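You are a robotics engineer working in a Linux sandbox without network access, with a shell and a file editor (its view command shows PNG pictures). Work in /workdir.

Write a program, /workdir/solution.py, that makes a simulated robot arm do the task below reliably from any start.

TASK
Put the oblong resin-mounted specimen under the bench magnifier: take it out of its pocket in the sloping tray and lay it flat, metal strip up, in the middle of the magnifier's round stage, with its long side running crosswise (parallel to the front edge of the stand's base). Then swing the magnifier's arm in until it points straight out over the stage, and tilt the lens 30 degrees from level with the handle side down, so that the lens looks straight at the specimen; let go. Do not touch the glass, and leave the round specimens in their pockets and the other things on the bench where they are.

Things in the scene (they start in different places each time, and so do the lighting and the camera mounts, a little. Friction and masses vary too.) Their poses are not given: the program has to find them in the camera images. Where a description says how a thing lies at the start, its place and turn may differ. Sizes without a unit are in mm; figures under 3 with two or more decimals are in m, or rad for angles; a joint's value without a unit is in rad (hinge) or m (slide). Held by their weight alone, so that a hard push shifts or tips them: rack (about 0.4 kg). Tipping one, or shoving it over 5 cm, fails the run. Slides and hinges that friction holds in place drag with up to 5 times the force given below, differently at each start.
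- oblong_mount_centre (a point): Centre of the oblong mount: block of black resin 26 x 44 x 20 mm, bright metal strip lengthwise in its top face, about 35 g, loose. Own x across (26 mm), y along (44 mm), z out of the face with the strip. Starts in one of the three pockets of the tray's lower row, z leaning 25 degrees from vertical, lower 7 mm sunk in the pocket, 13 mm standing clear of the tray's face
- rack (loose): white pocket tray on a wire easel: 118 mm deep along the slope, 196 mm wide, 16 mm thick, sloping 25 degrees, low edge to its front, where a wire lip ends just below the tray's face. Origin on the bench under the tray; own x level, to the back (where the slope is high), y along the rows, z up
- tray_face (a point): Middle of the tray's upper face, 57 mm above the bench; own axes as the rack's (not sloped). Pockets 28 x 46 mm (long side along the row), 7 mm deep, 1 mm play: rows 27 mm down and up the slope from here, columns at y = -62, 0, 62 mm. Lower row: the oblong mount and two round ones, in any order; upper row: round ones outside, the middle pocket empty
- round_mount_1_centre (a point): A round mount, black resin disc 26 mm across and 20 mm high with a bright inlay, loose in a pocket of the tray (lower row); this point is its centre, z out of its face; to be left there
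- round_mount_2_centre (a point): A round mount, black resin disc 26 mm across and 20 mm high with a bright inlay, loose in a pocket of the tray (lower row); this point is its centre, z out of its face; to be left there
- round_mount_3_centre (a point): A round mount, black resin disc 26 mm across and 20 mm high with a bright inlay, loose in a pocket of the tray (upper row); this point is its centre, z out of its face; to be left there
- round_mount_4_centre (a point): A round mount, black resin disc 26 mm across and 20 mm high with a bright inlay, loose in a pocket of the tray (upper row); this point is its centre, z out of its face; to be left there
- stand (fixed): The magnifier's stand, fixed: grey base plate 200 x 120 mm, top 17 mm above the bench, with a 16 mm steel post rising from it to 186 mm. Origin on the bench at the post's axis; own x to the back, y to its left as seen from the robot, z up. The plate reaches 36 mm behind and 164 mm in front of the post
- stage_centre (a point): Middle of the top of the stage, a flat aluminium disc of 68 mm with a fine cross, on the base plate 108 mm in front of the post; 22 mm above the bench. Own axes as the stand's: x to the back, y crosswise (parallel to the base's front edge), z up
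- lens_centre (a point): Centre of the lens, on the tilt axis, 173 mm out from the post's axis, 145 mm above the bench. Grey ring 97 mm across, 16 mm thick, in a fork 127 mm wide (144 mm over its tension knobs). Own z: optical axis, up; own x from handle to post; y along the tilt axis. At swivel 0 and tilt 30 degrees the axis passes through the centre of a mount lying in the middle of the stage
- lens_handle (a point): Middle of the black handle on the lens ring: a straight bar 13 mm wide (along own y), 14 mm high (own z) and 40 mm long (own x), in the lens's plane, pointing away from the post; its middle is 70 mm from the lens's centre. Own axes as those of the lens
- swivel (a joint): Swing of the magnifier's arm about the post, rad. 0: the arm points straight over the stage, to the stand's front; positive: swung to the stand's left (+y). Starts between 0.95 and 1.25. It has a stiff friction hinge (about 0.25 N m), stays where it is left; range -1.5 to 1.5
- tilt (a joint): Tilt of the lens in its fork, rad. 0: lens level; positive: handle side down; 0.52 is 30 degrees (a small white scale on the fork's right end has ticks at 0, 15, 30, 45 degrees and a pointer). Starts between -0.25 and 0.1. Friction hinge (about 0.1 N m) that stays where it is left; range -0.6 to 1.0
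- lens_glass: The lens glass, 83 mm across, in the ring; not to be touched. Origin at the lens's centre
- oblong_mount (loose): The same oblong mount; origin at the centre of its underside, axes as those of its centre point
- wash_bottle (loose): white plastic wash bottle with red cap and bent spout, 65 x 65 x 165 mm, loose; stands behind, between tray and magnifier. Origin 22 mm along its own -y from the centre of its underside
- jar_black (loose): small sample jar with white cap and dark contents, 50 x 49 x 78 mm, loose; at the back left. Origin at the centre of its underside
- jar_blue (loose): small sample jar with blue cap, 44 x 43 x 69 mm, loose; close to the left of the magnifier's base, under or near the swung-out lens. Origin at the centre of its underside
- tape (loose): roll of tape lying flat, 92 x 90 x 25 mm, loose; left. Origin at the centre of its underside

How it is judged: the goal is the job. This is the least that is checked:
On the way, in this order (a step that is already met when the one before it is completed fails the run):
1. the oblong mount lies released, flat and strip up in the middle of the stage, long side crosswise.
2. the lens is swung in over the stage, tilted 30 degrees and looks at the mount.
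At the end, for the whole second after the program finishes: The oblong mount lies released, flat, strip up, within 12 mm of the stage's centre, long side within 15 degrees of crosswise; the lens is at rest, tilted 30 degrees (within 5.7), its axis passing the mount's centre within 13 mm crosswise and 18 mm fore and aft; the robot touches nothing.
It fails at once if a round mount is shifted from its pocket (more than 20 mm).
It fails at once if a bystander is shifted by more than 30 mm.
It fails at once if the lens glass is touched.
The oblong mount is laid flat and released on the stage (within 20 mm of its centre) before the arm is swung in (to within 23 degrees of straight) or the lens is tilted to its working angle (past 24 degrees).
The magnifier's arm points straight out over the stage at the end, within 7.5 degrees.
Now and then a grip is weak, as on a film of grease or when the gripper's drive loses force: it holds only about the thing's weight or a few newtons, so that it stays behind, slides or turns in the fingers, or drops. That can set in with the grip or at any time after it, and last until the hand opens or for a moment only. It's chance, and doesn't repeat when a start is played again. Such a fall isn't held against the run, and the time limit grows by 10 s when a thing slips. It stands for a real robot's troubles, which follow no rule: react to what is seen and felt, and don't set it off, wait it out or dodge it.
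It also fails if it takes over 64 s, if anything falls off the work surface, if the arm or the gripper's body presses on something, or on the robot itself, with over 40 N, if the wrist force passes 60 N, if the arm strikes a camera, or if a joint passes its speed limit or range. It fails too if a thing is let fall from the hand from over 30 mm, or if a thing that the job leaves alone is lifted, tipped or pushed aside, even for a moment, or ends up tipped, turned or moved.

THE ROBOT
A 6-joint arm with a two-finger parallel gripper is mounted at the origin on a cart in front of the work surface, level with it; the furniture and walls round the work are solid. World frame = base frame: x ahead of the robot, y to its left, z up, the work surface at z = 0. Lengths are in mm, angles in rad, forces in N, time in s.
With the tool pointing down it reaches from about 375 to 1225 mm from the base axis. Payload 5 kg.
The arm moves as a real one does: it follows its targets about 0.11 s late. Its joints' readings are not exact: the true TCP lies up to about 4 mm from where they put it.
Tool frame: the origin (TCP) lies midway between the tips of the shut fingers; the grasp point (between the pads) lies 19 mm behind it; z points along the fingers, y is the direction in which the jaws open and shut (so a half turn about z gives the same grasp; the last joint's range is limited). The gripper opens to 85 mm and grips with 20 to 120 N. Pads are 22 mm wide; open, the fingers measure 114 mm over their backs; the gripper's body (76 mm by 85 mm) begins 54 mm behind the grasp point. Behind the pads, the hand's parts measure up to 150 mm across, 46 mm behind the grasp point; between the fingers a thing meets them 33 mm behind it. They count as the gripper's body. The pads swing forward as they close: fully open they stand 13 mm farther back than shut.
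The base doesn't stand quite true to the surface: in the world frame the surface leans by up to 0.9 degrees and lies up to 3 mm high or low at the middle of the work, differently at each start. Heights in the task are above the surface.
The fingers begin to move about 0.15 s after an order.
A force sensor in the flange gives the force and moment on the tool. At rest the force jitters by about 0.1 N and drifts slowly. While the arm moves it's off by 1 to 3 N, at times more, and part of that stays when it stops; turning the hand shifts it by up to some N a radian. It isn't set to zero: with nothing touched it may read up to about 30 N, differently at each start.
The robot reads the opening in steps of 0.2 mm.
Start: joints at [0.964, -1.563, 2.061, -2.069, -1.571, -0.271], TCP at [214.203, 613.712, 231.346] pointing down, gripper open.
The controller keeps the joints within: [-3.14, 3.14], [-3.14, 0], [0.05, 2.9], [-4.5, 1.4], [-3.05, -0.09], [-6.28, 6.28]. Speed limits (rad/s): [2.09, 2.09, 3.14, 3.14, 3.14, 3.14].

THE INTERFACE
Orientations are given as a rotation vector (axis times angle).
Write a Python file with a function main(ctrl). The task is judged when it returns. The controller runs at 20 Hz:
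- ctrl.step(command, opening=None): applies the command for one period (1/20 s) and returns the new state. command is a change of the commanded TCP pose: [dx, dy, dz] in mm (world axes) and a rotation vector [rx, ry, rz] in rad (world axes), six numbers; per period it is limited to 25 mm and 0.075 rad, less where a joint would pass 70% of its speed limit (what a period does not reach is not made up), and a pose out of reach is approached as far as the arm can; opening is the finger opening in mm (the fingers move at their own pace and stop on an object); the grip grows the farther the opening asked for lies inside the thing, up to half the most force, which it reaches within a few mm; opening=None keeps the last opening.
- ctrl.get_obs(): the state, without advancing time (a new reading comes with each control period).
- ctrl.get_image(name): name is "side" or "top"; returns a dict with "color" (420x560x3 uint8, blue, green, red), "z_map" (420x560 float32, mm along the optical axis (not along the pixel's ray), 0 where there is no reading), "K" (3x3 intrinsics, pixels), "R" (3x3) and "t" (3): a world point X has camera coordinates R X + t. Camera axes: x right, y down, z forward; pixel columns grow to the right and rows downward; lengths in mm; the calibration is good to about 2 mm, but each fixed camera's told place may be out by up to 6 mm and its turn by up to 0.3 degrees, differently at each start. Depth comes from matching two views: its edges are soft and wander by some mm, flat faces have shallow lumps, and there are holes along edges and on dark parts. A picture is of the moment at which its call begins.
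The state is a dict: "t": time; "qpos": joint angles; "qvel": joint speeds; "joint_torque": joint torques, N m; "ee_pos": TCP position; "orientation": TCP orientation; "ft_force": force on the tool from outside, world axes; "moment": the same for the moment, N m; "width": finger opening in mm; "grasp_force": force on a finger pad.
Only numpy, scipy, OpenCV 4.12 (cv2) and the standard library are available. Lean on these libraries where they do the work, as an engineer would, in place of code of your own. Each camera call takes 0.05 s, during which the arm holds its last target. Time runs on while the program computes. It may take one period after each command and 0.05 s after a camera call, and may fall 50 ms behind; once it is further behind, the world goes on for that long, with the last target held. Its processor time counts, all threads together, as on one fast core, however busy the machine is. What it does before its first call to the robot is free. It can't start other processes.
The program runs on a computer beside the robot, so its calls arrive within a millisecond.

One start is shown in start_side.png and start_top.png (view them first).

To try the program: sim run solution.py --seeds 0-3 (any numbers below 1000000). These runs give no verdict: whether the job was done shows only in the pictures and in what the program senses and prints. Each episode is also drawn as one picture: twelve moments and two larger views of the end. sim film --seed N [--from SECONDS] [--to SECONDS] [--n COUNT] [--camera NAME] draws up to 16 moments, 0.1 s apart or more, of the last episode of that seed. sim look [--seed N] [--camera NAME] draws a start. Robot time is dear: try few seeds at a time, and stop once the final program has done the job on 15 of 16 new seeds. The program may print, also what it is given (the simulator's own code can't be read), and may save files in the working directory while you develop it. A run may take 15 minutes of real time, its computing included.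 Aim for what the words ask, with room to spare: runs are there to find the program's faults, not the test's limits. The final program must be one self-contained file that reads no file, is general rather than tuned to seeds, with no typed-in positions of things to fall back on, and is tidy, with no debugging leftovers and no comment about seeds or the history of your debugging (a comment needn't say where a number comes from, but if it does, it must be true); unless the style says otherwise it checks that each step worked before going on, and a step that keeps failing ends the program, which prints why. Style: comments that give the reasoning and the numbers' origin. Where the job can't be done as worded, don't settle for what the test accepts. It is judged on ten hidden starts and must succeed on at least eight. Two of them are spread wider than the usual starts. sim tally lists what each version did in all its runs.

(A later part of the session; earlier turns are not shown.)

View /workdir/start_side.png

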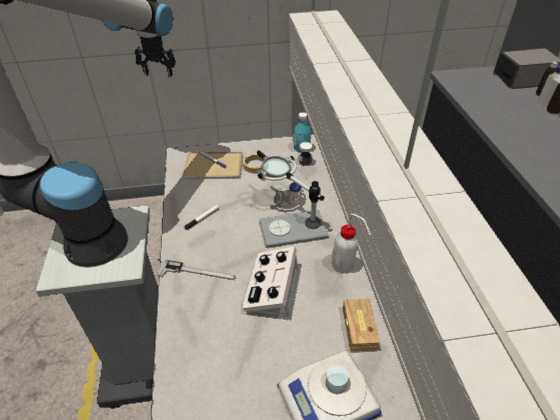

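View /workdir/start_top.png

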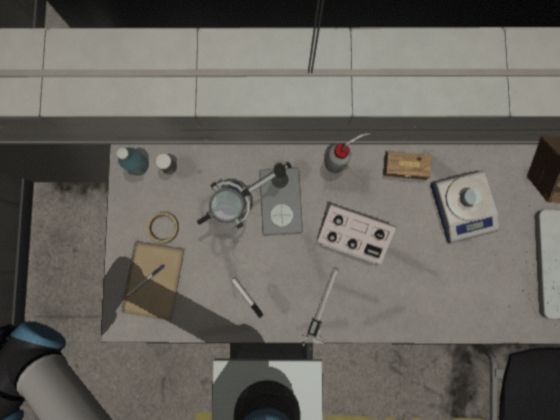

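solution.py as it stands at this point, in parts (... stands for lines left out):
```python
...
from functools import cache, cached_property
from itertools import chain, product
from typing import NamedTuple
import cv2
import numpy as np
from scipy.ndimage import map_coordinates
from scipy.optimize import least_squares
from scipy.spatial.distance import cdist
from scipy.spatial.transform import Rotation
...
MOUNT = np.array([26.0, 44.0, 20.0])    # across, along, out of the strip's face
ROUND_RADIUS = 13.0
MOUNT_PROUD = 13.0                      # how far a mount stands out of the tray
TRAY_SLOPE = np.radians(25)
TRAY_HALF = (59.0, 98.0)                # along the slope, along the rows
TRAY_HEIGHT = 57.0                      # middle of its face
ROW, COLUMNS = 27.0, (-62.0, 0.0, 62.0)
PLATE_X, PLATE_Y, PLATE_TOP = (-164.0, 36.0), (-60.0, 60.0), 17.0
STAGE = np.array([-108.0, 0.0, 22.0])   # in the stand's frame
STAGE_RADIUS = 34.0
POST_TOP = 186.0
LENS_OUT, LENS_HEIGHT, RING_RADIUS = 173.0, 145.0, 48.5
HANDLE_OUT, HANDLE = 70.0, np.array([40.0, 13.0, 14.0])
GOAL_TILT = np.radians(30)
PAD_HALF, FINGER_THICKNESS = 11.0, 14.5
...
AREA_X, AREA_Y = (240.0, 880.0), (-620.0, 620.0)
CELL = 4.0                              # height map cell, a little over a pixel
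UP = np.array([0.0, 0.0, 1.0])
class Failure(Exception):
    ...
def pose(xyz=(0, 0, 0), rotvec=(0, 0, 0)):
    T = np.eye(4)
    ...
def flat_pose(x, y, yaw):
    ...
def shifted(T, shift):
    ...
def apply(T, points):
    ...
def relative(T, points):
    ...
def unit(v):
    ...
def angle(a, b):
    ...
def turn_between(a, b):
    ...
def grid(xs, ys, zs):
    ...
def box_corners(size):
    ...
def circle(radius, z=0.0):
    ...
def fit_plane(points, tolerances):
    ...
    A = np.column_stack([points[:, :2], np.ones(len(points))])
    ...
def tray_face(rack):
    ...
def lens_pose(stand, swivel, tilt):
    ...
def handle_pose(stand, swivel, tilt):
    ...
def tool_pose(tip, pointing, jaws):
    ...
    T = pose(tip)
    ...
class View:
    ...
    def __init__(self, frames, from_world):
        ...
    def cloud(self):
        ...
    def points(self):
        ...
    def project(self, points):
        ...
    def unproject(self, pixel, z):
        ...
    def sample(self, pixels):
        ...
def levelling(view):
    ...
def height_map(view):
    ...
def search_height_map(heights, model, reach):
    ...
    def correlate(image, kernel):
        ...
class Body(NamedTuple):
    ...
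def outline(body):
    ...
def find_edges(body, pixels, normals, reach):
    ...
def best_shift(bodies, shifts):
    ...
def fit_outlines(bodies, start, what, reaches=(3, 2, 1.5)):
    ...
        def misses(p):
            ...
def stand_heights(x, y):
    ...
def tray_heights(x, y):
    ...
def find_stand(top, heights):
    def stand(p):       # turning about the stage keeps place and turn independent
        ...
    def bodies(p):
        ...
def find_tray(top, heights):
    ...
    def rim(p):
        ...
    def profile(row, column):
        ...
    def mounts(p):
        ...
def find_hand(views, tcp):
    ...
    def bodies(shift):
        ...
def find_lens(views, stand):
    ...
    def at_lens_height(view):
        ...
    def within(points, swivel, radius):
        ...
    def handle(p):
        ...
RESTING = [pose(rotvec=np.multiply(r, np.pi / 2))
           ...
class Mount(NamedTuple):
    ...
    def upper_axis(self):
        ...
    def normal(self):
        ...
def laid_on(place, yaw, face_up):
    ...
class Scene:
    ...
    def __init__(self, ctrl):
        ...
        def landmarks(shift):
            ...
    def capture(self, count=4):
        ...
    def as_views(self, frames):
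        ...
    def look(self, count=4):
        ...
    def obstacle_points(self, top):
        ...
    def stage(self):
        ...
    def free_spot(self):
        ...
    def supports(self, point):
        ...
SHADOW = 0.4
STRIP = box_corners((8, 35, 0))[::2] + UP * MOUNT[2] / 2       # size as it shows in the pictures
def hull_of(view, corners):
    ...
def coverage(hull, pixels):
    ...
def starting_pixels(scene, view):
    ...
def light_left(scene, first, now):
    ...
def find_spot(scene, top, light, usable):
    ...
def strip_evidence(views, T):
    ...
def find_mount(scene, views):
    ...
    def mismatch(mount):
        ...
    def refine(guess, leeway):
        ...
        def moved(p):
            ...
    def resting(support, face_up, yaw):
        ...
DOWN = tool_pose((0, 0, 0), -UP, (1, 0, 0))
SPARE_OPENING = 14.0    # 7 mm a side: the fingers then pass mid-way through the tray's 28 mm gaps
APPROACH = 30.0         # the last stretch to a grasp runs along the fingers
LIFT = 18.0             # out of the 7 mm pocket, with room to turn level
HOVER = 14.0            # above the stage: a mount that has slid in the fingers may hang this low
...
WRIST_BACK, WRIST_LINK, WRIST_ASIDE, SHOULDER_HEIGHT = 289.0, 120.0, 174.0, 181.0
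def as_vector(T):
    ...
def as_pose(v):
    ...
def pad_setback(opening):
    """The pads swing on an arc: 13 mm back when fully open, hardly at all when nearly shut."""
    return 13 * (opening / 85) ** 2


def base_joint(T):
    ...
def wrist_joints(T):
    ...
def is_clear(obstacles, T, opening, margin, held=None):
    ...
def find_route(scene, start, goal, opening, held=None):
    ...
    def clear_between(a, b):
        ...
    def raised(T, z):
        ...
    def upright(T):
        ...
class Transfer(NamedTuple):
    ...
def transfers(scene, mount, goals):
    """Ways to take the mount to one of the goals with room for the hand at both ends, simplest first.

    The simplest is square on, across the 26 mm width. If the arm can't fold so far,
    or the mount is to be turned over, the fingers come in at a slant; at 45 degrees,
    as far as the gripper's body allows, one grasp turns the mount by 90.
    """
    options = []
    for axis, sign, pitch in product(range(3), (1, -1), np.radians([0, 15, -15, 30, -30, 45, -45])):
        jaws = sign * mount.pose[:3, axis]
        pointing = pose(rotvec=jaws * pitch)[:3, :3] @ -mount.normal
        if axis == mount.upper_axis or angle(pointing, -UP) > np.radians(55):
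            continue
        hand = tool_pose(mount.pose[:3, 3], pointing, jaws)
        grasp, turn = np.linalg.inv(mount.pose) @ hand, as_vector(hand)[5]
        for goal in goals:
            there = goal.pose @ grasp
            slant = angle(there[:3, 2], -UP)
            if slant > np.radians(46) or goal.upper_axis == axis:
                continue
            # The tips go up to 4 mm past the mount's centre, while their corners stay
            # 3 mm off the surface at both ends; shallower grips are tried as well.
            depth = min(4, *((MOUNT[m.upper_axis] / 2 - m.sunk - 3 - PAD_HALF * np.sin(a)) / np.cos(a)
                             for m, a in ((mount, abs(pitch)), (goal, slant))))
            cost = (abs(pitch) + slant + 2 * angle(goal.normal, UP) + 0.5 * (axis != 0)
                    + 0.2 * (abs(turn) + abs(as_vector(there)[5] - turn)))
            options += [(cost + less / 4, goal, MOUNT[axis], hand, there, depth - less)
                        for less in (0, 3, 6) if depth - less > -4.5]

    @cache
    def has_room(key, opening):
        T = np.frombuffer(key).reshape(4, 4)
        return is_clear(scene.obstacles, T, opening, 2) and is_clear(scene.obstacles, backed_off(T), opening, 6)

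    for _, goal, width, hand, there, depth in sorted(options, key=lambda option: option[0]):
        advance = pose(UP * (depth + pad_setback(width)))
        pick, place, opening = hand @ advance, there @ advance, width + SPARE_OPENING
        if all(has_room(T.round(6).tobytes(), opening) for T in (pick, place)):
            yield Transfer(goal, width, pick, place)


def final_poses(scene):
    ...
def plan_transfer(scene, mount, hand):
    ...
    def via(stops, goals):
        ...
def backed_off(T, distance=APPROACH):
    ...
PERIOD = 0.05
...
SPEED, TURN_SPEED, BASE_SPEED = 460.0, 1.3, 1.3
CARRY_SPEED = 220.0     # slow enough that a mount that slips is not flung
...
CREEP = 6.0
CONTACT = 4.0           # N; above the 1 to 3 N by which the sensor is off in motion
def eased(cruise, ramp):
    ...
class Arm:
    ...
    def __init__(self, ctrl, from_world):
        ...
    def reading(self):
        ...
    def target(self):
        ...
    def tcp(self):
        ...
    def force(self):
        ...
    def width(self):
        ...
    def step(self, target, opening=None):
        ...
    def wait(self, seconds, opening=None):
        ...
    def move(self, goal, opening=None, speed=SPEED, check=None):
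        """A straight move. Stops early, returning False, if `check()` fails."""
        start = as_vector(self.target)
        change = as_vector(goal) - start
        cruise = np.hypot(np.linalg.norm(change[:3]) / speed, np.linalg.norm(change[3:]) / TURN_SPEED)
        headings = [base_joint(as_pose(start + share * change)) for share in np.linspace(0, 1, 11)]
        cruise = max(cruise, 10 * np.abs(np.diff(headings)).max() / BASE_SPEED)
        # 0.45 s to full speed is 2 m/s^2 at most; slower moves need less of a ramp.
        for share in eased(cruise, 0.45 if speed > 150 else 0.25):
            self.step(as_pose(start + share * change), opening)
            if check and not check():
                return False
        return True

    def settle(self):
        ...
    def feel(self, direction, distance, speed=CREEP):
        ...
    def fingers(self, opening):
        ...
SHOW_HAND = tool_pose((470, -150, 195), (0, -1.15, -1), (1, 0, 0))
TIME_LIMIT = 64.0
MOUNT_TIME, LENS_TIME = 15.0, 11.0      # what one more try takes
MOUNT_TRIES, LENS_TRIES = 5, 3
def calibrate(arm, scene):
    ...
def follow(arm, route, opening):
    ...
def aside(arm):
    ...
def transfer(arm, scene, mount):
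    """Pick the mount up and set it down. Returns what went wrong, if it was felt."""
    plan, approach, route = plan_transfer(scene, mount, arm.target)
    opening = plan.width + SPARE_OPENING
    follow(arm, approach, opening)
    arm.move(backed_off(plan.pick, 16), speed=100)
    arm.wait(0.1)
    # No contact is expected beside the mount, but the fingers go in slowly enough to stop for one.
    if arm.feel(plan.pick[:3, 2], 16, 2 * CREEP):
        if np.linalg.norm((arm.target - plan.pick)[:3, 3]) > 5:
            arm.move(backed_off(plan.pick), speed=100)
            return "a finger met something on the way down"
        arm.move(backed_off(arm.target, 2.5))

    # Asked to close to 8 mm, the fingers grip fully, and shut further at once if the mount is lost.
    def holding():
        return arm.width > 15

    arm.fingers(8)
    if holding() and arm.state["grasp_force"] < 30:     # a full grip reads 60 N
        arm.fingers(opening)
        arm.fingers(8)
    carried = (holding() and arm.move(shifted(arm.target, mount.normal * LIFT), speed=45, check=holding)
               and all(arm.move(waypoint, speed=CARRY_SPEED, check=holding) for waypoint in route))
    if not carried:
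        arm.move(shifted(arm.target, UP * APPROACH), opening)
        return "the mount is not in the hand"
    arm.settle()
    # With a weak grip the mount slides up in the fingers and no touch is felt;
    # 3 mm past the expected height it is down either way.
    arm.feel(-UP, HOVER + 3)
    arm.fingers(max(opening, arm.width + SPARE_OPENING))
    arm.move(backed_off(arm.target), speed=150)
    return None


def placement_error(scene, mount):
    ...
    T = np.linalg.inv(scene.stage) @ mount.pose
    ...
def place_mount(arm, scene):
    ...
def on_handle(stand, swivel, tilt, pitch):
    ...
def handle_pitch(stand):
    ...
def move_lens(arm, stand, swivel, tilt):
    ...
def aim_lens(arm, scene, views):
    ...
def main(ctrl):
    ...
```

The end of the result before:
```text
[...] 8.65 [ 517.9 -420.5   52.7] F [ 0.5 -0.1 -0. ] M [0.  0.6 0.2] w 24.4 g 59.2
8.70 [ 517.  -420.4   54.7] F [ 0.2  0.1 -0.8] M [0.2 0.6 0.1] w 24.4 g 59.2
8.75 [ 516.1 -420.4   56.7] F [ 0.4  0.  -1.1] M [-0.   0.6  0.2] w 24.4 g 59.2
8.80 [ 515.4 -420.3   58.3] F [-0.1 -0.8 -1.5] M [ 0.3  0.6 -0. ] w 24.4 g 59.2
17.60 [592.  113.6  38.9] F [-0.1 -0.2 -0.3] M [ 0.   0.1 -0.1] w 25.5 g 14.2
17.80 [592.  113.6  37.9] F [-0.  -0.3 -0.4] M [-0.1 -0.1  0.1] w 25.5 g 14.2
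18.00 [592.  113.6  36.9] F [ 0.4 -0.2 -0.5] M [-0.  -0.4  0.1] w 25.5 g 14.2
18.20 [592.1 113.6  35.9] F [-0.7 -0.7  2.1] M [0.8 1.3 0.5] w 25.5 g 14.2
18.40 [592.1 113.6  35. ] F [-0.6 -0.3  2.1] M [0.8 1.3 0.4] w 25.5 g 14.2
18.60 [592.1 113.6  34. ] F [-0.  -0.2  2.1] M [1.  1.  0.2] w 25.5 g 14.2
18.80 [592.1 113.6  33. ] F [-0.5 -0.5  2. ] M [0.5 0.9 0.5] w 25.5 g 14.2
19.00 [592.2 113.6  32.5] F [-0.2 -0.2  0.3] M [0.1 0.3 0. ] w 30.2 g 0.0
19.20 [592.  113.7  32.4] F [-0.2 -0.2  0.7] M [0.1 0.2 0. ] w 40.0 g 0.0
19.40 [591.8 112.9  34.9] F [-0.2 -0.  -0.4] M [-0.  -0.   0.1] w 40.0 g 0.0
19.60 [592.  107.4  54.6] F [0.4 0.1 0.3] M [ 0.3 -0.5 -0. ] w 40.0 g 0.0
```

```bash
cd /workdir; python3 - <<'E'
import re
s=open('solution.py').read()
def rep(a,b):
    global s
    assert s.count(a)==1,(a,s.count(a))
    s=s.replace(a,b)
rep("return 13 * (opening / 85) ** 2","return 13 * (max(opening - 10, 0) / 75) ** 2")
a=s.index("            # The tips go up to 4 mm");b=s.index("            cost = (abs(pitch)")
s=s[:a]+'''            # The tips go up to 4 mm past the mount's centre, while their corners stay 3 mm off the
            # surface at both ends (1 mm off the tray, which is felt for). Shallower grips come next.
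            depth = min(4, *((MOUNT[m.upper_axis] / 2 - m.sunk - (1 if m.sunk else 3) - PAD_HALF * np.sin(a))
                             / np.cos(a) for m, a in ((mount, abs(pitch)), (goal, slant))))
'''+s[b:]
a=s.index("    # No contact is expected beside");b=s.index("    # Asked to close to 8 mm")
s=s[:a]+'''    # No contact is expected while the tips pass the mount's top, but they go slowly enough to stop for one.
    if arm.feel(plan.pick[:3, 2], 11, 2 * CREEP):
        arm.move(backed_off(plan.pick), speed=100)
        return "a finger met something on the way down"
    # Only 13 mm stands out of a pocket, and heights may be 4 mm off, so there the tips go on until
    # they touch the tray. They then back off by what the pads swing forward as they close.
    if arm.feel(plan.pick[:3, 2], 11 if mount.sunk else 5):
        arm.move(backed_off(arm.target, pad_setback(opening) - pad_setback(plan.width) + 0.7), speed=100)

'''+s[b:]
rep("        cruise = np.hypot(np.linalg.norm(change[:3]) / speed, np.linalg.norm(change[3:]) / TURN_SPEED)\n",
"""        # Leaning counts 1.3 times, as the joint that does it also makes up for the elbow.
        turn = np.linalg.norm(change[3:] * (1.3, 1.3, 1))
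        cruise = np.hypot(np.linalg.norm(change[:3]) / speed, turn / TURN_SPEED)
""")
s=re.sub(r" *print\('DBG.*\n","",s)
open('solution.py','w').write(s)
E
cat -n solution.py | sed -n '425,1200p'; awk 'length>120' solution.py
```

```text
   425	RESTING = [pose(rotvec=np.multiply(r, np.pi / 2))
   426	           for r in ((0, 0, 0), (0, 2, 0), (0, 1, 0), (0, -1, 0), (1, 0, 0), (-1, 0, 0))]
   427	
   428	
   429	class Mount(NamedTuple):
   430	    """The oblong mount at rest."""
   431	    pose: np.ndarray        # of its centre
   432	    sunk: float = 0.0       # how deep it sits in a pocket
   433	    strip_known: bool = True    # False: it may just as well be on the opposite face
   434	
   435	    @property
   436	    def upper_axis(self):
   437	        return int(np.argmax(np.abs(self.pose[2, :3])))
   438	
   439	    @property
   440	    def normal(self):
   441	        """Out of the face that lies uppermost."""
   442	        return self.pose[:3, self.upper_axis] * np.sign(self.pose[2, self.upper_axis])
   443	
   444	
   445	def laid_on(place, yaw, face_up):
   446	    """The mount lying at a place (z out of the surface); `face_up` is one of RESTING."""
   447	    height = MOUNT @ np.abs(face_up[2, :3])
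   448	    return Mount(place @ pose(UP * height / 2, UP * yaw) @ face_up)
   449	
   450	
   451	class Scene:
   452	    """What the first pictures show: the things that stay put, and where the mount starts."""
   453	
   454	    def __init__(self, ctrl):
   455	        self.ctrl = ctrl
   456	        frames = self.capture()
   457	        self.corrections = [levelling(View(f, np.eye(4))) for f in frames]
   458	        top, side = self.as_views(frames)
   459	        heights = height_map(top)
   460	        self.stand = find_stand(top, heights)
   461	        self.rack, self.mount_corners = find_tray(top, heights)
   462	        self.face = tray_face(self.rack)
   463	
   464	        # Slide the side camera over the bench until it agrees with the top one.
   465	        def landmarks(shift):
   466	            stage = apply(self.stand, circle(STAGE_RADIUS) + STAGE)
   467	            return ([Body(side, stage + (*shift[:2], 0), -1)]
   468	                    + [Body(side, corners + (*shift[:2], 0), 1) for corners in self.mount_corners[:2]])
   469	
   470	        start = best_shift(landmarks((0, 0)), grid(range(-28, 29, 2), range(-28, 29, 2), [0]))
   471	        shift = fit_outlines(landmarks, start[:2], "the stage and the mounts, from the side,", (2, 1.5))
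   472	        self.corrections[1] = shifted(self.corrections[1], (*-shift, 0))
   473	        self.first_views = self.as_views(frames)
   474	
   475	        x, y, _ = relative(self.face, self.mount_corners[0].mean(axis=0))
   476	        self.start = Mount(self.face @ pose((x, y, MOUNT_PROUD - MOUNT[2] / 2)), MOUNT[2] - MOUNT_PROUD)
   477	        self.obstacles = self.obstacle_points(top)
   478	
   479	    def capture(self, count=4):
   480	        """Four frames halve the depth noise of about 3 mm."""
   481	        return [[self.ctrl.get_image(name) for _ in range(count)] for name in ("top", "side")]
   482	
   483	    def as_views(self, frames):
   484	        return [View(f, correction) for f, correction in zip(frames, self.corrections)]
   485	
   486	    def look(self, count=4):
   487	        return self.as_views(self.capture(count))
   488	
   489	    def obstacle_points(self, top):
   490	        """Points on everything above the bench except the oblong mount.
   491	
   492	        Soft depth edges would close the gaps the fingers need, so the tray and
   493	        the stand's base are entered from their sizes instead.
   494	        """
   495	        # Below 7 mm is the bench's noise; above 330 mm there is only the robot.
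   496	        seen = top.points[(top.points[:, 2] > 7) & (top.points[:, 2] < 330)]
   497	        in_rack, in_stand = relative(self.rack, seen), relative(self.stand, seen)
   498	        tray = (np.abs(in_rack) < (TRAY_HALF[0] + 15, TRAY_HALF[1] + 15, 105)).all(axis=1)
   499	        base = (np.abs(in_stand - (np.mean(PLATE_X), 0, 0)) < (110, 70, STAGE[2] + 8)).all(axis=1)
   500	        seen = seen[~tray & ~base]
   501	        seen = seen[np.unique((seen // 6).astype(int), axis=0, return_index=True)[1]]
   502	        slab = grid(np.linspace(-TRAY_HALF[0], TRAY_HALF[0], 21), np.linspace(-TRAY_HALF[1], TRAY_HALF[1], 33), (0, -16))
   503	        plate = grid(np.linspace(*PLATE_X, 34), np.linspace(*PLATE_Y, 21), [PLATE_TOP])
   504	        plate[np.hypot(*(plate - STAGE)[:, :2].T) < STAGE_RADIUS, 2] = STAGE[2]
   505	        return np.vstack([seen, apply(self.face, slab), apply(self.stand, plate), *self.mount_corners[1:]])
   506	
   507	    @property
   508	    def stage(self):
   509	        return self.stand @ pose(STAGE)
   510	
   511	    @cached_property
   512	    def free_spot(self):
   513	        """The place on the bench, in easy reach, with most room for a hand that leans by 45 degrees."""
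   514	        spots, points = grid(range(420, 620, 20), range(-440, 300, 20), [0]), self.obstacles[::4]
   515	        return pose(spots[np.argmax((cdist(spots[:, :2], points[:, :2]) - points[:, 2]).min(axis=1))])
   516	
   517	    def supports(self, point):
   518	        """Frames (z out of the surface) of what a thing near this point may be lying on."""
   519	        found = []
   520	        x, y, _ = relative(self.stand, point)
   521	        off_stage = np.hypot(x - STAGE[0], y) - STAGE_RADIUS
   522	        off_plate = max(PLATE_X[0] - x, x - PLATE_X[1], abs(y) - PLATE_Y[1])
   523	        off_tray = np.max(np.abs(relative(self.face, point)[:2]) - TRAY_HALF)
   524	        if off_stage < 8:
   525	            found.append(shifted(self.stand, UP * STAGE[2]))
   526	        if off_plate < 8 and off_stage > -8:
   527	            found.append(shifted(self.stand, UP * PLATE_TOP))
   528	        if off_tray < 8:
   529	            found.append(self.face)
   530	        if min(off_plate, off_tray) > -15:
   531	            found.append(np.eye(4))
   532	        return found
   533	
   534	
   535	# ---------------------------------------------------------------------------
   536	# Finding the mount again, wherever it has been put or has fallen
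   537	# ---------------------------------------------------------------------------
   538	# A pixel's "light" runs from 0 (resin) to 1 (as in the first picture). Shadows
   539	# leave about 0.4 of it, so all above that counts as background.
   540	SHADOW = 0.4
   541	STRIP = box_corners((8, 35, 0))[::2] + UP * MOUNT[2] / 2       # size as it shows in the pictures
   542	
   543	
   544	def hull_of(view, corners):
   545	    pixels = view.project(corners)
   546	    return pixels[cv2.convexHull(pixels.astype(np.float32), returnPoints=False).ravel()]
   547	
   548	
   549	def coverage(hull, pixels):
   550	    """Share of each pixel that a convex polygon covers, with the camera's slight blur."""
   551	    sides = np.roll(hull, -1, axis=0) - hull
   552	    normals = sides[:, ::-1] * (1, -1) / (np.linalg.norm(sides, axis=1, keepdims=True) + 1e-9)
   553	    outside = (pixels @ normals.T - (hull * normals).sum(axis=1)).max(axis=1)
   554	    return 0.5 - 0.5 * np.tanh(outside / 0.8)
   555	
   556	
   557	def starting_pixels(scene, view):
   558	    """Mask of where the mount shows in the first picture."""
   559	    mask = np.zeros(view.grey.shape, np.uint8)
   560	    return cv2.fillConvexPoly(mask, hull_of(view, scene.mount_corners[0]).round().astype(np.int32), 1)
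   561	
   562	
   563	def light_left(scene, first, now):
   564	    """Per pixel: its light now, and whether it was bright enough at first to tell."""
   565	    shown = starting_pixels(scene, first)
   566	    black = np.percentile(first.grey[shown > 0], 25)
   567	    around = cv2.dilate(shown, np.ones((5, 5))) > 0
   568	    background = first.grey.copy()
   569	    background[around] = np.percentile(first.grey[around], 90)      # the tray, without the mount
   570	    contrast = background - black
   571	    return (now.grey - black) / np.maximum(contrast, 20), contrast > 20
   572	
   573	
   574	def find_spot(scene, top, light, usable):
   575	    """Middle pixel and surface points of the mount-sized spot that has both darkened and risen.
   576	
   577	    Darkness alone would not do: the arm's shadow makes other dark things black.
   578	    """
   579	    first = scene.first_views[0]
   580	    rise = first.depth - top.depth + MOUNT_PROUD * starting_pixels(scene, first)
   581	    risen = (rise > 6) & (rise < 70)
   582	    # Black resin leaves holes in the depth, so a missing reading is no evidence against it.
   583	    changed = usable & (light < SHADOW) & (risen | np.isnan(rise))
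   584	    changed = cv2.morphologyEx(changed.astype(np.uint8), cv2.MORPH_CLOSE, np.ones((5, 5)))
   585	    _, labels, stats, middles = cv2.connectedComponentsWithStats(changed)
   586	    evidence = np.bincount(labels[risen], minlength=len(stats))
   587	    # At 3 mm a pixel the mount covers 60 (on end) to 190 pixels (seen at a slant).
   588	    for k in np.argsort(-evidence):
   589	        if k and evidence[k] > 12 and stats[k, cv2.CC_STAT_AREA] < 400:
   590	            x, y, z = np.nanmedian(top.cloud[labels == k], axis=0)
   591	            if AREA_X[0] < x < AREA_X[1] and AREA_Y[0] < y < AREA_Y[1] and 8 < z < 125:
   592	                core = cv2.erode((labels == k).astype(np.uint8), np.ones((3, 3))) > 0    # without the soft edge
   593	                points = top.cloud[core & risen]
   594	                return middles[k], points if len(points) > 5 else top.cloud[(labels == k) & risen]
   595	    raise Failure("the oblong mount is nowhere to be seen")
   596	
   597	
   598	def strip_evidence(views, T):
   599	    """Positive if the strip is seen on the +z face of T, negative if that face is seen bare, 0 if it is hidden."""
   600	    evidence = 0
   601	    for view in views:
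   602	        lines = apply(T, grid((-8.5, 0, 8.5), np.linspace(-13, 13, 7), [MOUNT[2] / 2]))
   603	        facing = unit(relative(T, view.place[:3, 3]))[2]
   604	        u, v = np.clip(view.project(lines.mean(axis=0)).round().astype(int), 0, np.subtract(view.depth.shape[::-1], 1))
   605	        if facing > 0.3 and not view.depth[v, u] < relative(view.place, lines)[:, 2].mean() - 20:
   606	            left, centre, right = view.sample(view.project(lines)).reshape(3, -1).mean(axis=1) + 5
   607	            # Even in shadow or gloss the strip showed 1.6 times as bright as the resin beside it.
   608	            evidence += facing * np.log(centre / min(left, right) / 1.25)
   609	    return evidence
   610	
   611	
   612	def find_mount(scene, views):
   613	    """The mount's pose: each way it may rest is drawn into both pictures and the best is refined."""
   614	    lights = [light_left(scene, first, now) for first, now in zip(scene.first_views, views)]
   615	    middle, surface = find_spot(scene, views[0], *lights[0])
   616	    spot = views[0].unproject(middle, np.median(surface[:, 2]) - MOUNT[2] / 2)
   617	    windows = []
   618	    for first, view, (light, usable) in zip(scene.first_views, views, lights):
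   619	        pixels = (grid(range(-16, 17), range(-16, 17), [0])[:, :2] + view.project(spot)).astype(int)
   620	        pixels = pixels[((pixels >= 0) & (pixels < light.shape[::-1])).all(axis=1)]
   621	        u, v = pixels.T
   622	        hidden = np.fmax(first.depth[v, u], view.depth[v, u]) < relative(view.place, spot)[2] - 30
   623	        keep = usable[v, u] & ~hidden
   624	        seen = light[v, u][keep]
   625	        # The resin is glossy, so how black it looks depends on how it lies.
   626	        resin = np.clip(np.median(np.sort(seen)[:100]), 0, 0.2) if len(seen) else 0
   627	        windows.append((view, pixels[keep], np.clip(seen / SHADOW, 0, 1), resin))
   628	
   629	    def mismatch(mount):
   630	        T, sunk = mount.pose, mount.sunk
   631	        # Depth is weighted so that its 2 mm of noise counts like an edge pixel's error.
   632	        parts = [(np.abs(relative(T, surface)) - MOUNT / 2).max(axis=1) / 7]
   633	        corners = apply(T, box_corners(MOUNT - UP * sunk) + UP * sunk / 2)
   634	        for view, pixels, seen, resin in windows:
   635	            light = 1 - (1 - resin) * coverage(hull_of(view, corners), pixels)
   636	            if relative(T, view.place[:3, 3])[2] > 0:
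   637	                light += 0.5 * coverage(hull_of(view, apply(T, STRIP)), pixels)
   638	            parts.append(np.minimum(light / SHADOW, 1) - seen)
   639	        return np.concatenate(parts)
   640	
   641	    def refine(guess, leeway):
   642	        """Slide and turn a guess freely; rising and leaning cost 1 per `leeway` (mm, rad, rad)."""
   643	        along = unit(np.cross(guess.normal, (0, 1, 0)))
   644	        axes = np.array([along, np.cross(guess.normal, along), guess.normal])
   645	
   646	        def moved(p):
   647	            T = pose(rotvec=p[3:] @ axes) @ guess.pose
   648	            T[:3, 3] = guess.pose[:3, 3] + p[:3] @ axes
   649	            return Mount(T, guess.sunk)
   650	
   651	        fit = least_squares(lambda p: np.append(mismatch(moved(p)), p[2:5] / leeway),
   652	                            np.zeros(6), x_scale=(3, 3, 3, 0.15, 0.15, 0.15), ftol=2e-2, max_nfev=10)
   653	        return fit.cost, moved(fit.x)
   654	
   655	    def resting(support, face_up, yaw):
   656	        """The mount lying on a support, where the top camera sees the spot."""
   657	        T = laid_on(support, yaw, face_up).pose
   658	        near, far = (views[0].unproject(middle, z) for z in (100, 0))
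   659	        height, above_near, above_far = relative(support, [T[:3, 3], near, far])[:, 2]
   660	        T[:3, 3] = far + (near - far) * (height - above_far) / (above_near - above_far)
   661	        return Mount(T)
   662	
   663	    # The best turn for each face on each support is refined twice: lying flat, and
   664	    # free to lean on an edge. That freedom must pay for itself by a clearly better fit.
   665	    flat, leaning, fits = (0.5, 0.03, 0.03), (6, 0.4, 0.4), []
   666	    guesses = [min((resting(support, face_up, yaw) for yaw in np.radians(np.arange(0, 180, 15))),
   667	                   key=lambda guess: np.sum(mismatch(guess) ** 2))
   668	               for support, face_up in product(scene.supports(spot), RESTING)]
   669	    for guess in sorted(guesses, key=lambda guess: np.sum(mismatch(guess) ** 2))[:6]:
   670	        fits.append(refine(guess, flat))
   671	        cost, mount = refine(guess, leaning)
   672	        fits.append((1.4 * cost + 2, mount))
   673	    if np.linalg.norm(spot - scene.start.pose[:3, 3]) < 20:
   674	        # A mount that lies square over its pocket is far more likely in it than on it.
   675	        cost, mount = refine(scene.start, flat)
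   676	        fits.append((0.7 * cost, mount))
   677	    mount = min(fits, key=lambda fit: fit[0])[1]
   678	    opposite = mount.pose @ RESTING[1]
   679	    lead = strip_evidence(views, mount.pose) - strip_evidence(views, opposite)
   680	    return Mount(mount.pose if lead >= 0 else opposite, mount.sunk, abs(lead) > 0.04)
   681	
< truncated lines 258-485 >
...----
   910	PERIOD = 0.05
   911	# The controller drops whatever passes 500 mm/s, 1.5 rad/s or 70% of a joint's limit
   912	# (1.46 rad/s at the base, the first to be reached), so moves stay below all three.
   913	SPEED, TURN_SPEED, BASE_SPEED = 460.0, 1.3, 1.3
   914	CARRY_SPEED = 220.0     # slow enough that a mount that slips is not flung
   915	# Touching the stage showed about 45 N per mm, and the arm runs 0.11 s late, so
   916	# the mount is set down at 6 mm/s: about 0.7 mm of overrun, some 30 N.
   917	CREEP = 6.0
   918	CONTACT = 4.0           # N; above the 1 to 3 N by which the sensor is off in motion
   919	
   920	
   921	def eased(cruise, ramp):
   922	    """Share of the way done after each period, for a move that would take `cruise`
   923	    seconds at full speed, with smooth ramps of `ramp` seconds added at both ends."""
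   924	    speeds = np.convolve(np.ones(max(int(np.ceil(cruise / PERIOD)), 1)), np.hanning(round(ramp / PERIOD) + 2)[1:-1])
   925	    return np.cumsum(speeds) / speeds.sum()
   926	
   927	
   928	class Arm:
   929	    """Moves the TCP to poses given in the bench frame."""
   930	
   931	    def __init__(self, ctrl, from_world):
   932	        self.ctrl, self.from_world = ctrl, from_world
   933	        self.state = ctrl.get_obs()
   934	        self.command = self.reading()
   935	
   936	    def reading(self):
   937	        return pose(self.state["ee_pos"], self.state["orientation"])
   938	
   939	    @property
   940	    def target(self):
   941	        return self.from_world @ self.command
   942	
   943	    @property
   944	    def tcp(self):
   945	        return self.from_world @ self.reading()
   946	
   947	    @property
   948	    def force(self):
   949	        return self.from_world[:3, :3] @ self.state["ft_force"]
   950	
   951	    @property
   952	    def width(self):
   953	        return self.state["width"]
   954	
   955	    def step(self, target, opening=None):
   956	        command = np.linalg.inv(self.from_world) @ target
   957	        change = np.append(command[:3, 3] - self.command[:3, 3], turn_between(self.command, command))
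   958	        self.state = self.ctrl.step(change, opening)
   959	        self.command = command
   960	
   961	    def wait(self, seconds, opening=None):
   962	        for _ in range(round(seconds / PERIOD)):
   963	            self.step(self.target, opening)
   964	
   965	    def move(self, goal, opening=None, speed=SPEED, check=None):
   966	        """A straight move. Stops early, returning False, if `check()` fails."""
   967	        start = as_vector(self.target)
   968	        change = as_vector(goal) - start
   969	        # Leaning counts 1.3 times, as the joint that does it also makes up for the elbow.
   970	        turn = np.linalg.norm(change[3:] * (1.3, 1.3, 1))
   971	        cruise = np.hypot(np.linalg.norm(change[:3]) / speed, turn / TURN_SPEED)
   972	        headings = [base_joint(as_pose(start + share * change)) for share in np.linspace(0, 1, 11)]
   973	        cruise = max(cruise, 10 * np.abs(np.diff(headings)).max() / BASE_SPEED)
   974	        # 0.45 s to full speed is 2 m/s^2 at most; slower moves need less of a ramp.
   975	        for share in eased(cruise, 0.45 if speed > 150 else 0.25):
   976	            self.step(as_pose(start + share * change), opening)
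   977	            if check and not check():
   978	                return False
   979	        return True
   980	
   981	    def settle(self):
   982	        """Wait out the lag, and make up for any part of a move that the controller dropped."""
   983	        for _ in range(5):
   984	            self.wait(0.2)
   985	            goal = self.target
   986	            if (np.linalg.norm((goal - self.tcp)[:3, 3]) < 1.0
   987	                    and np.linalg.norm(turn_between(goal, self.tcp)) < 0.01):
   988	                return
   989	            self.wait(0.2)
   990	            self.command = self.reading()
   991	            self.step(goal)
   992	        raise Failure("the arm does not reach a pose it needs")
   993	
   994	    def feel(self, direction, distance, speed=CREEP):
   995	        """Advance until something resists; then pull back to just touching and return True."""
   996	        rest = self.force
   997	        count = int(np.ceil(distance / (speed * PERIOD)))
   998	        for _ in range(count):
   999	            self.step(shifted(self.target, direction * distance / count))
  1000	            if (rest - self.force) @ direction > CONTACT:
  1001	                self.step(shifted(self.target, (self.tcp - self.target)[:3, 3] - 0.3 * direction))
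  1002	                return True
  1003	        return False
  1004	
  1005	    def fingers(self, opening):
  1006	        """Open or close, and wait until the fingers have come to rest."""
  1007	        self.wait(0.25, opening)        # they start 0.15 s late
  1008	        for _ in range(30):
  1009	            before = self.width
  1010	            self.wait(0.1)
  1011	            if abs(self.width - before) < 0.3:
  1012	                return
  1013	
  1014	
  1015	# ---------------------------------------------------------------------------
  1016	# The job
  1017	# ---------------------------------------------------------------------------
  1018	# Above everything on the bench, the fingers leaning out so that the wrist hides them from neither camera.
  1019	SHOW_HAND = tool_pose((470, -150, 195), (0, -1.15, -1), (1, 0, 0))
  1020	TIME_LIMIT = 64.0
  1021	MOUNT_TIME, LENS_TIME = 15.0, 11.0      # what one more try takes
  1022	MOUNT_TRIES, LENS_TRIES = 5, 3
  1023	
  1024	
  1025	def calibrate(arm, scene):
  1026	    """Correct the arm's frame by where the cameras see its hand."""
  1027	    # The way there passes in front of the magnifier, 70 mm above its post.
  1028	    arm.move(tool_pose((400, 300, 260), (0, -0.4, -1), (1, 0, 0)), opening=0)
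  1029	    arm.move(SHOW_HAND)
  1030	    arm.settle()
  1031	    arm.from_world = shifted(arm.from_world, find_hand(scene.look(2), arm.tcp))
  1032	
  1033	
  1034	def follow(arm, route, opening):
  1035	    for waypoint in route:
  1036	        arm.move(waypoint, opening)
  1037	    arm.settle()
  1038	
  1039	
  1040	def aside(arm):
  1041	    """A pose, above everything, from which the arm hides neither camera's view of where the hand is now.
  1042	
  1043	    The forearm runs to the hand's right, so the hand goes at least 45 degrees
  1044	    to the left. It keeps its turn, which saves time.
  1045	    """
  1046	    x, y, *_, turn = as_vector(arm.target)
  1047	    heading = np.radians(46) + min(np.arctan2(y, x), 0)
  1048	    return as_pose([540 * np.cos(heading), 540 * np.sin(heading), 250, 0, 0, turn])
  1049	
  1050	
  1051	def transfer(arm, scene, mount):
  1052	    """Pick the mount up and set it down. Returns what went wrong, if it was felt."""
  1053	    plan, approach, route = plan_transfer(scene, mount, arm.target)
  1054	    opening = plan.width + SPARE_OPENING
  1055	    follow(arm, approach, opening)
  1056	    arm.move(backed_off(plan.pick, 16), speed=100)
  1057	    arm.wait(0.1)
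  1058	    # No contact is expected while the tips pass the mount's top, but they go slowly enough to stop for one.
  1059	    if arm.feel(plan.pick[:3, 2], 11, 2 * CREEP):
  1060	        arm.move(backed_off(plan.pick), speed=100)
  1061	        return "a finger met something on the way down"
  1062	    # Only 13 mm stands out of a pocket, and heights may be 4 mm off, so there the tips go on until
  1063	    # they touch the tray. They then back off by what the pads swing forward as they close.
  1064	    if arm.feel(plan.pick[:3, 2], 11 if mount.sunk else 5):
  1065	        arm.move(backed_off(arm.target, pad_setback(opening) - pad_setback(plan.width) + 0.7), speed=100)
  1066	
  1067	    # Asked to close to 8 mm, the fingers grip fully, and shut further at once if the mount is lost.
  1068	    def holding():
  1069	        return arm.width > 15
  1070	
  1071	    arm.fingers(8)
  1072	    if holding() and arm.state["grasp_force"] < 30:     # a full grip reads 60 N
  1073	        arm.fingers(opening)
  1074	        arm.fingers(8)
  1075	    carried = (holding() and arm.move(shifted(arm.target, mount.normal * LIFT), speed=45, check=holding)
  1076	               and all(arm.move(waypoint, speed=CARRY_SPEED, check=holding) for waypoint in route))
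  1077	    if not carried:
  1078	        arm.move(shifted(arm.target, UP * APPROACH), opening)
  1079	        return "the mount is not in the hand"
  1080	    arm.settle()
  1081	    # With a weak grip the mount slides up in the fingers and no touch is felt;
  1082	    # 3 mm past the expected height it is down either way.
  1083	    arm.feel(-UP, HOVER + 3)
  1084	    arm.fingers(max(opening, arm.width + SPARE_OPENING))
  1085	    arm.move(backed_off(arm.target), speed=150)
  1086	    return None
  1087	
  1088	
  1089	def placement_error(scene, mount):
  1090	    """Distance from the stage's centre, turn from crosswise, and lean of the strip's face."""
  1091	    T = np.linalg.inv(scene.stage) @ mount.pose
  1092	    return np.hypot(*T[:2, 3]), np.arccos(min(abs(T[1, 1]), 1)), angle(T[:3, 2], UP)
  1093	
  1094	
  1095	def place_mount(arm, scene):
  1096	    """Returns the views that show the mount lying right."""
  1097	    mount = scene.start
  1098	    for _ in range(MOUNT_TRIES):
  1099	        trouble = transfer(arm, scene, mount)
  1100	        if trouble:
  1101	            print(f"{arm.state['t']:.1f} s: {trouble}")
  1102	        route = find_route(scene, arm.target, aside(arm), arm.width)
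  1103	        # If the mount was lost in a tight spot, the way the hand came from is still the best.
  1104	        follow(arm, route or [backed_off(arm.target, 150), aside(arm)], None)
  1105	        views = scene.look()
  1106	        mount = find_mount(scene, views)
  1107	        off, turn, lean = placement_error(scene, mount)
  1108	        print(f"{arm.state['t']:.1f} s: mount {off:.1f} mm from the stage's centre, "
  1109	              f"{np.degrees(turn):.0f} deg from crosswise, strip {np.degrees(lean):.0f} deg from up")
  1110	        # Aim for half of what the task allows (12 mm, 15 degrees), unless another try would run out of time.
  1111	        share = 0.5 if arm.state["t"] + MOUNT_TIME + LENS_TIME < TIME_LIMIT else 0.9
  1112	        if off < 12 * share and turn < np.radians(15) * share and lean < np.radians(10):
  1113	            return views
  1114	    raise Failure(f"the mount does not lie right after {MOUNT_TRIES} tries")
  1115	
  1116	
  1117	def on_handle(stand, swivel, tilt, pitch):
  1118	    """The TCP holding the handle, the hand leaning by `pitch` towards the post.
  1119	
  1120	    The pads cross the bar 5 mm outboard of its middle, which at any pitch up to
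  1121	    30 degrees leaves 8 mm to the ring; the tips reach 10 mm past it.
  1122	    """
  1123	    frame = handle_pose(stand, swivel, tilt) @ pose((-5, 0, 0), (0, pitch, 0))
  1124	    return tool_pose(apply(frame, -10 * UP), -frame[:3, 2], frame[:3, 1])
  1125	
  1126	
  1127	def handle_pitch(stand):
  1128	    """Tilting the lens leans the hand towards the robot's base, and with a near stand
  1129	    the elbow can't fold so far: take the least pitch that leaves it room."""
  1130	    for pitch in np.radians([10, 15, 20, 25, 30]):
  1131	        end = on_handle(stand, 0, GOAL_TILT, pitch)
  1132	        # Tried 15 mm nearer the base, as the path may give way a little.
  1133	        if all(wrist_joints(shifted(T, -15 * unit(T[:3, 3] * (1, 1, 0)))) is not None
  1134	               for T in (end, backed_off(end, 70))):
  1135	            return pitch
  1136	    raise Failure("the magnifier stands too near the robot for its lens to be tilted")
  1137	
  1138	
  1139	def move_lens(arm, stand, swivel, tilt):
  1140	    """Take the handle from above, swing the arm in, tilt the lens, let go.
  1141	
  1142	    The hand turns with the lens, so it keeps the same distance from the glass
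  1143	    throughout. Returns what went wrong, if it was felt.
  1144	    """
  1145	    opening, pitch = 40, handle_pitch(stand)
  1146	    grasp = on_handle(stand, swivel, tilt, pitch)
  1147	    arm.move(backed_off(grasp, 70), opening)
  1148	    arm.settle()
  1149	    arm.move(grasp, speed=120)
  1150	    arm.wait(0.2)
  1151	    rest = arm.force
  1152	    arm.fingers(HANDLE[1] - 4)
  1153	
  1154	    # Arm and hinges are both stiff, so an error of 1 mm in the arcs means tens of
  1155	    # newtons. The path therefore gives way to any force beyond 8 N, which is above
  1156	    # the hinges' worst drag (1.25 N m at 243 mm, 0.5 N m at 73 mm). The gain keeps
  1157	    # the loop stable at 45 N/mm with the arm's lag.
  1158	    swing = [(swivel * (1 - s), tilt) for s in eased(abs(swivel) / 0.6, 0.6)]
  1159	    dip = [(0, tilt + (GOAL_TILT - tilt) * s) for s in eased(abs(GOAL_TILT - tilt) / 0.5, 0.5)]
  1160	    give, trouble = np.zeros(3), None
  1161	    if arm.width < HANDLE[1] - 3:
  1162	        swing, dip, trouble = [], [], "the handle is not in the hand"
  1163	    for angles in swing + dip + dip[-1:] * 4:
  1164	        force = arm.force - rest
  1165	        size = np.linalg.norm(force)
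  1166	        if size > 35:
  1167	            trouble = "the magnifier resists"
  1168	            break
  1169	        give += 0.006 * force * max(1 - 8 / max(size, 1e-6), 0)
  1170	        arm.step(shifted(on_handle(stand, *angles, pitch), give))
  1171	    arm.fingers(opening)
  1172	    arm.move(backed_off(arm.target, 70), speed=250)
  1173	    return trouble
  1174	
  1175	
  1176	def aim_lens(arm, scene, views):
  1177	    swivel, tilt = find_lens(views, scene.stand)
  1178	    for _ in range(LENS_TRIES):
  1179	        trouble = move_lens(arm, scene.stand, swivel, tilt)
  1180	        if trouble:
  1181	            print(f"{arm.state['t']:.1f} s: {trouble}")
  1182	        follow(arm, [aside(arm)], None)
  1183	        swivel, tilt = find_lens(scene.look(), scene.stand)
  1184	        print(f"{arm.state['t']:.1f} s: swivel {np.degrees(swivel):.1f} deg, tilt {np.degrees(tilt):.1f} deg")
  1185	        # Each 3 degrees moves the lens's axis 6 to 8 mm at the mount; 13 and 18 mm are allowed.
  1186	        tolerance = np.radians(3 if arm.state["t"] + LENS_TIME < TIME_LIMIT else 5)
  1187	        if abs(swivel) < tolerance and abs(tilt - GOAL_TILT) < tolerance:
  1188	            return
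  1189	    raise Failure(f"the lens does not stand right after {LENS_TRIES} tries")
  1190	
  1191	
  1192	def main(ctrl):
  1193	    try:
  1194	        scene = Scene(ctrl)
  1195	        arm = Arm(ctrl, scene.corrections[0])
  1196	        calibrate(arm, scene)
  1197	        views = place_mount(arm, scene)
  1198	        aim_lens(arm, scene, views)
  1199	        print("Done.")
  1200	    except Failure as failure:
        slab = grid(np.linspace(-TRAY_HALF[0], TRAY_HALF[0], 21), np.linspace(-TRAY_HALF[1], TRAY_HALF[1], 33), (0, -16))
```

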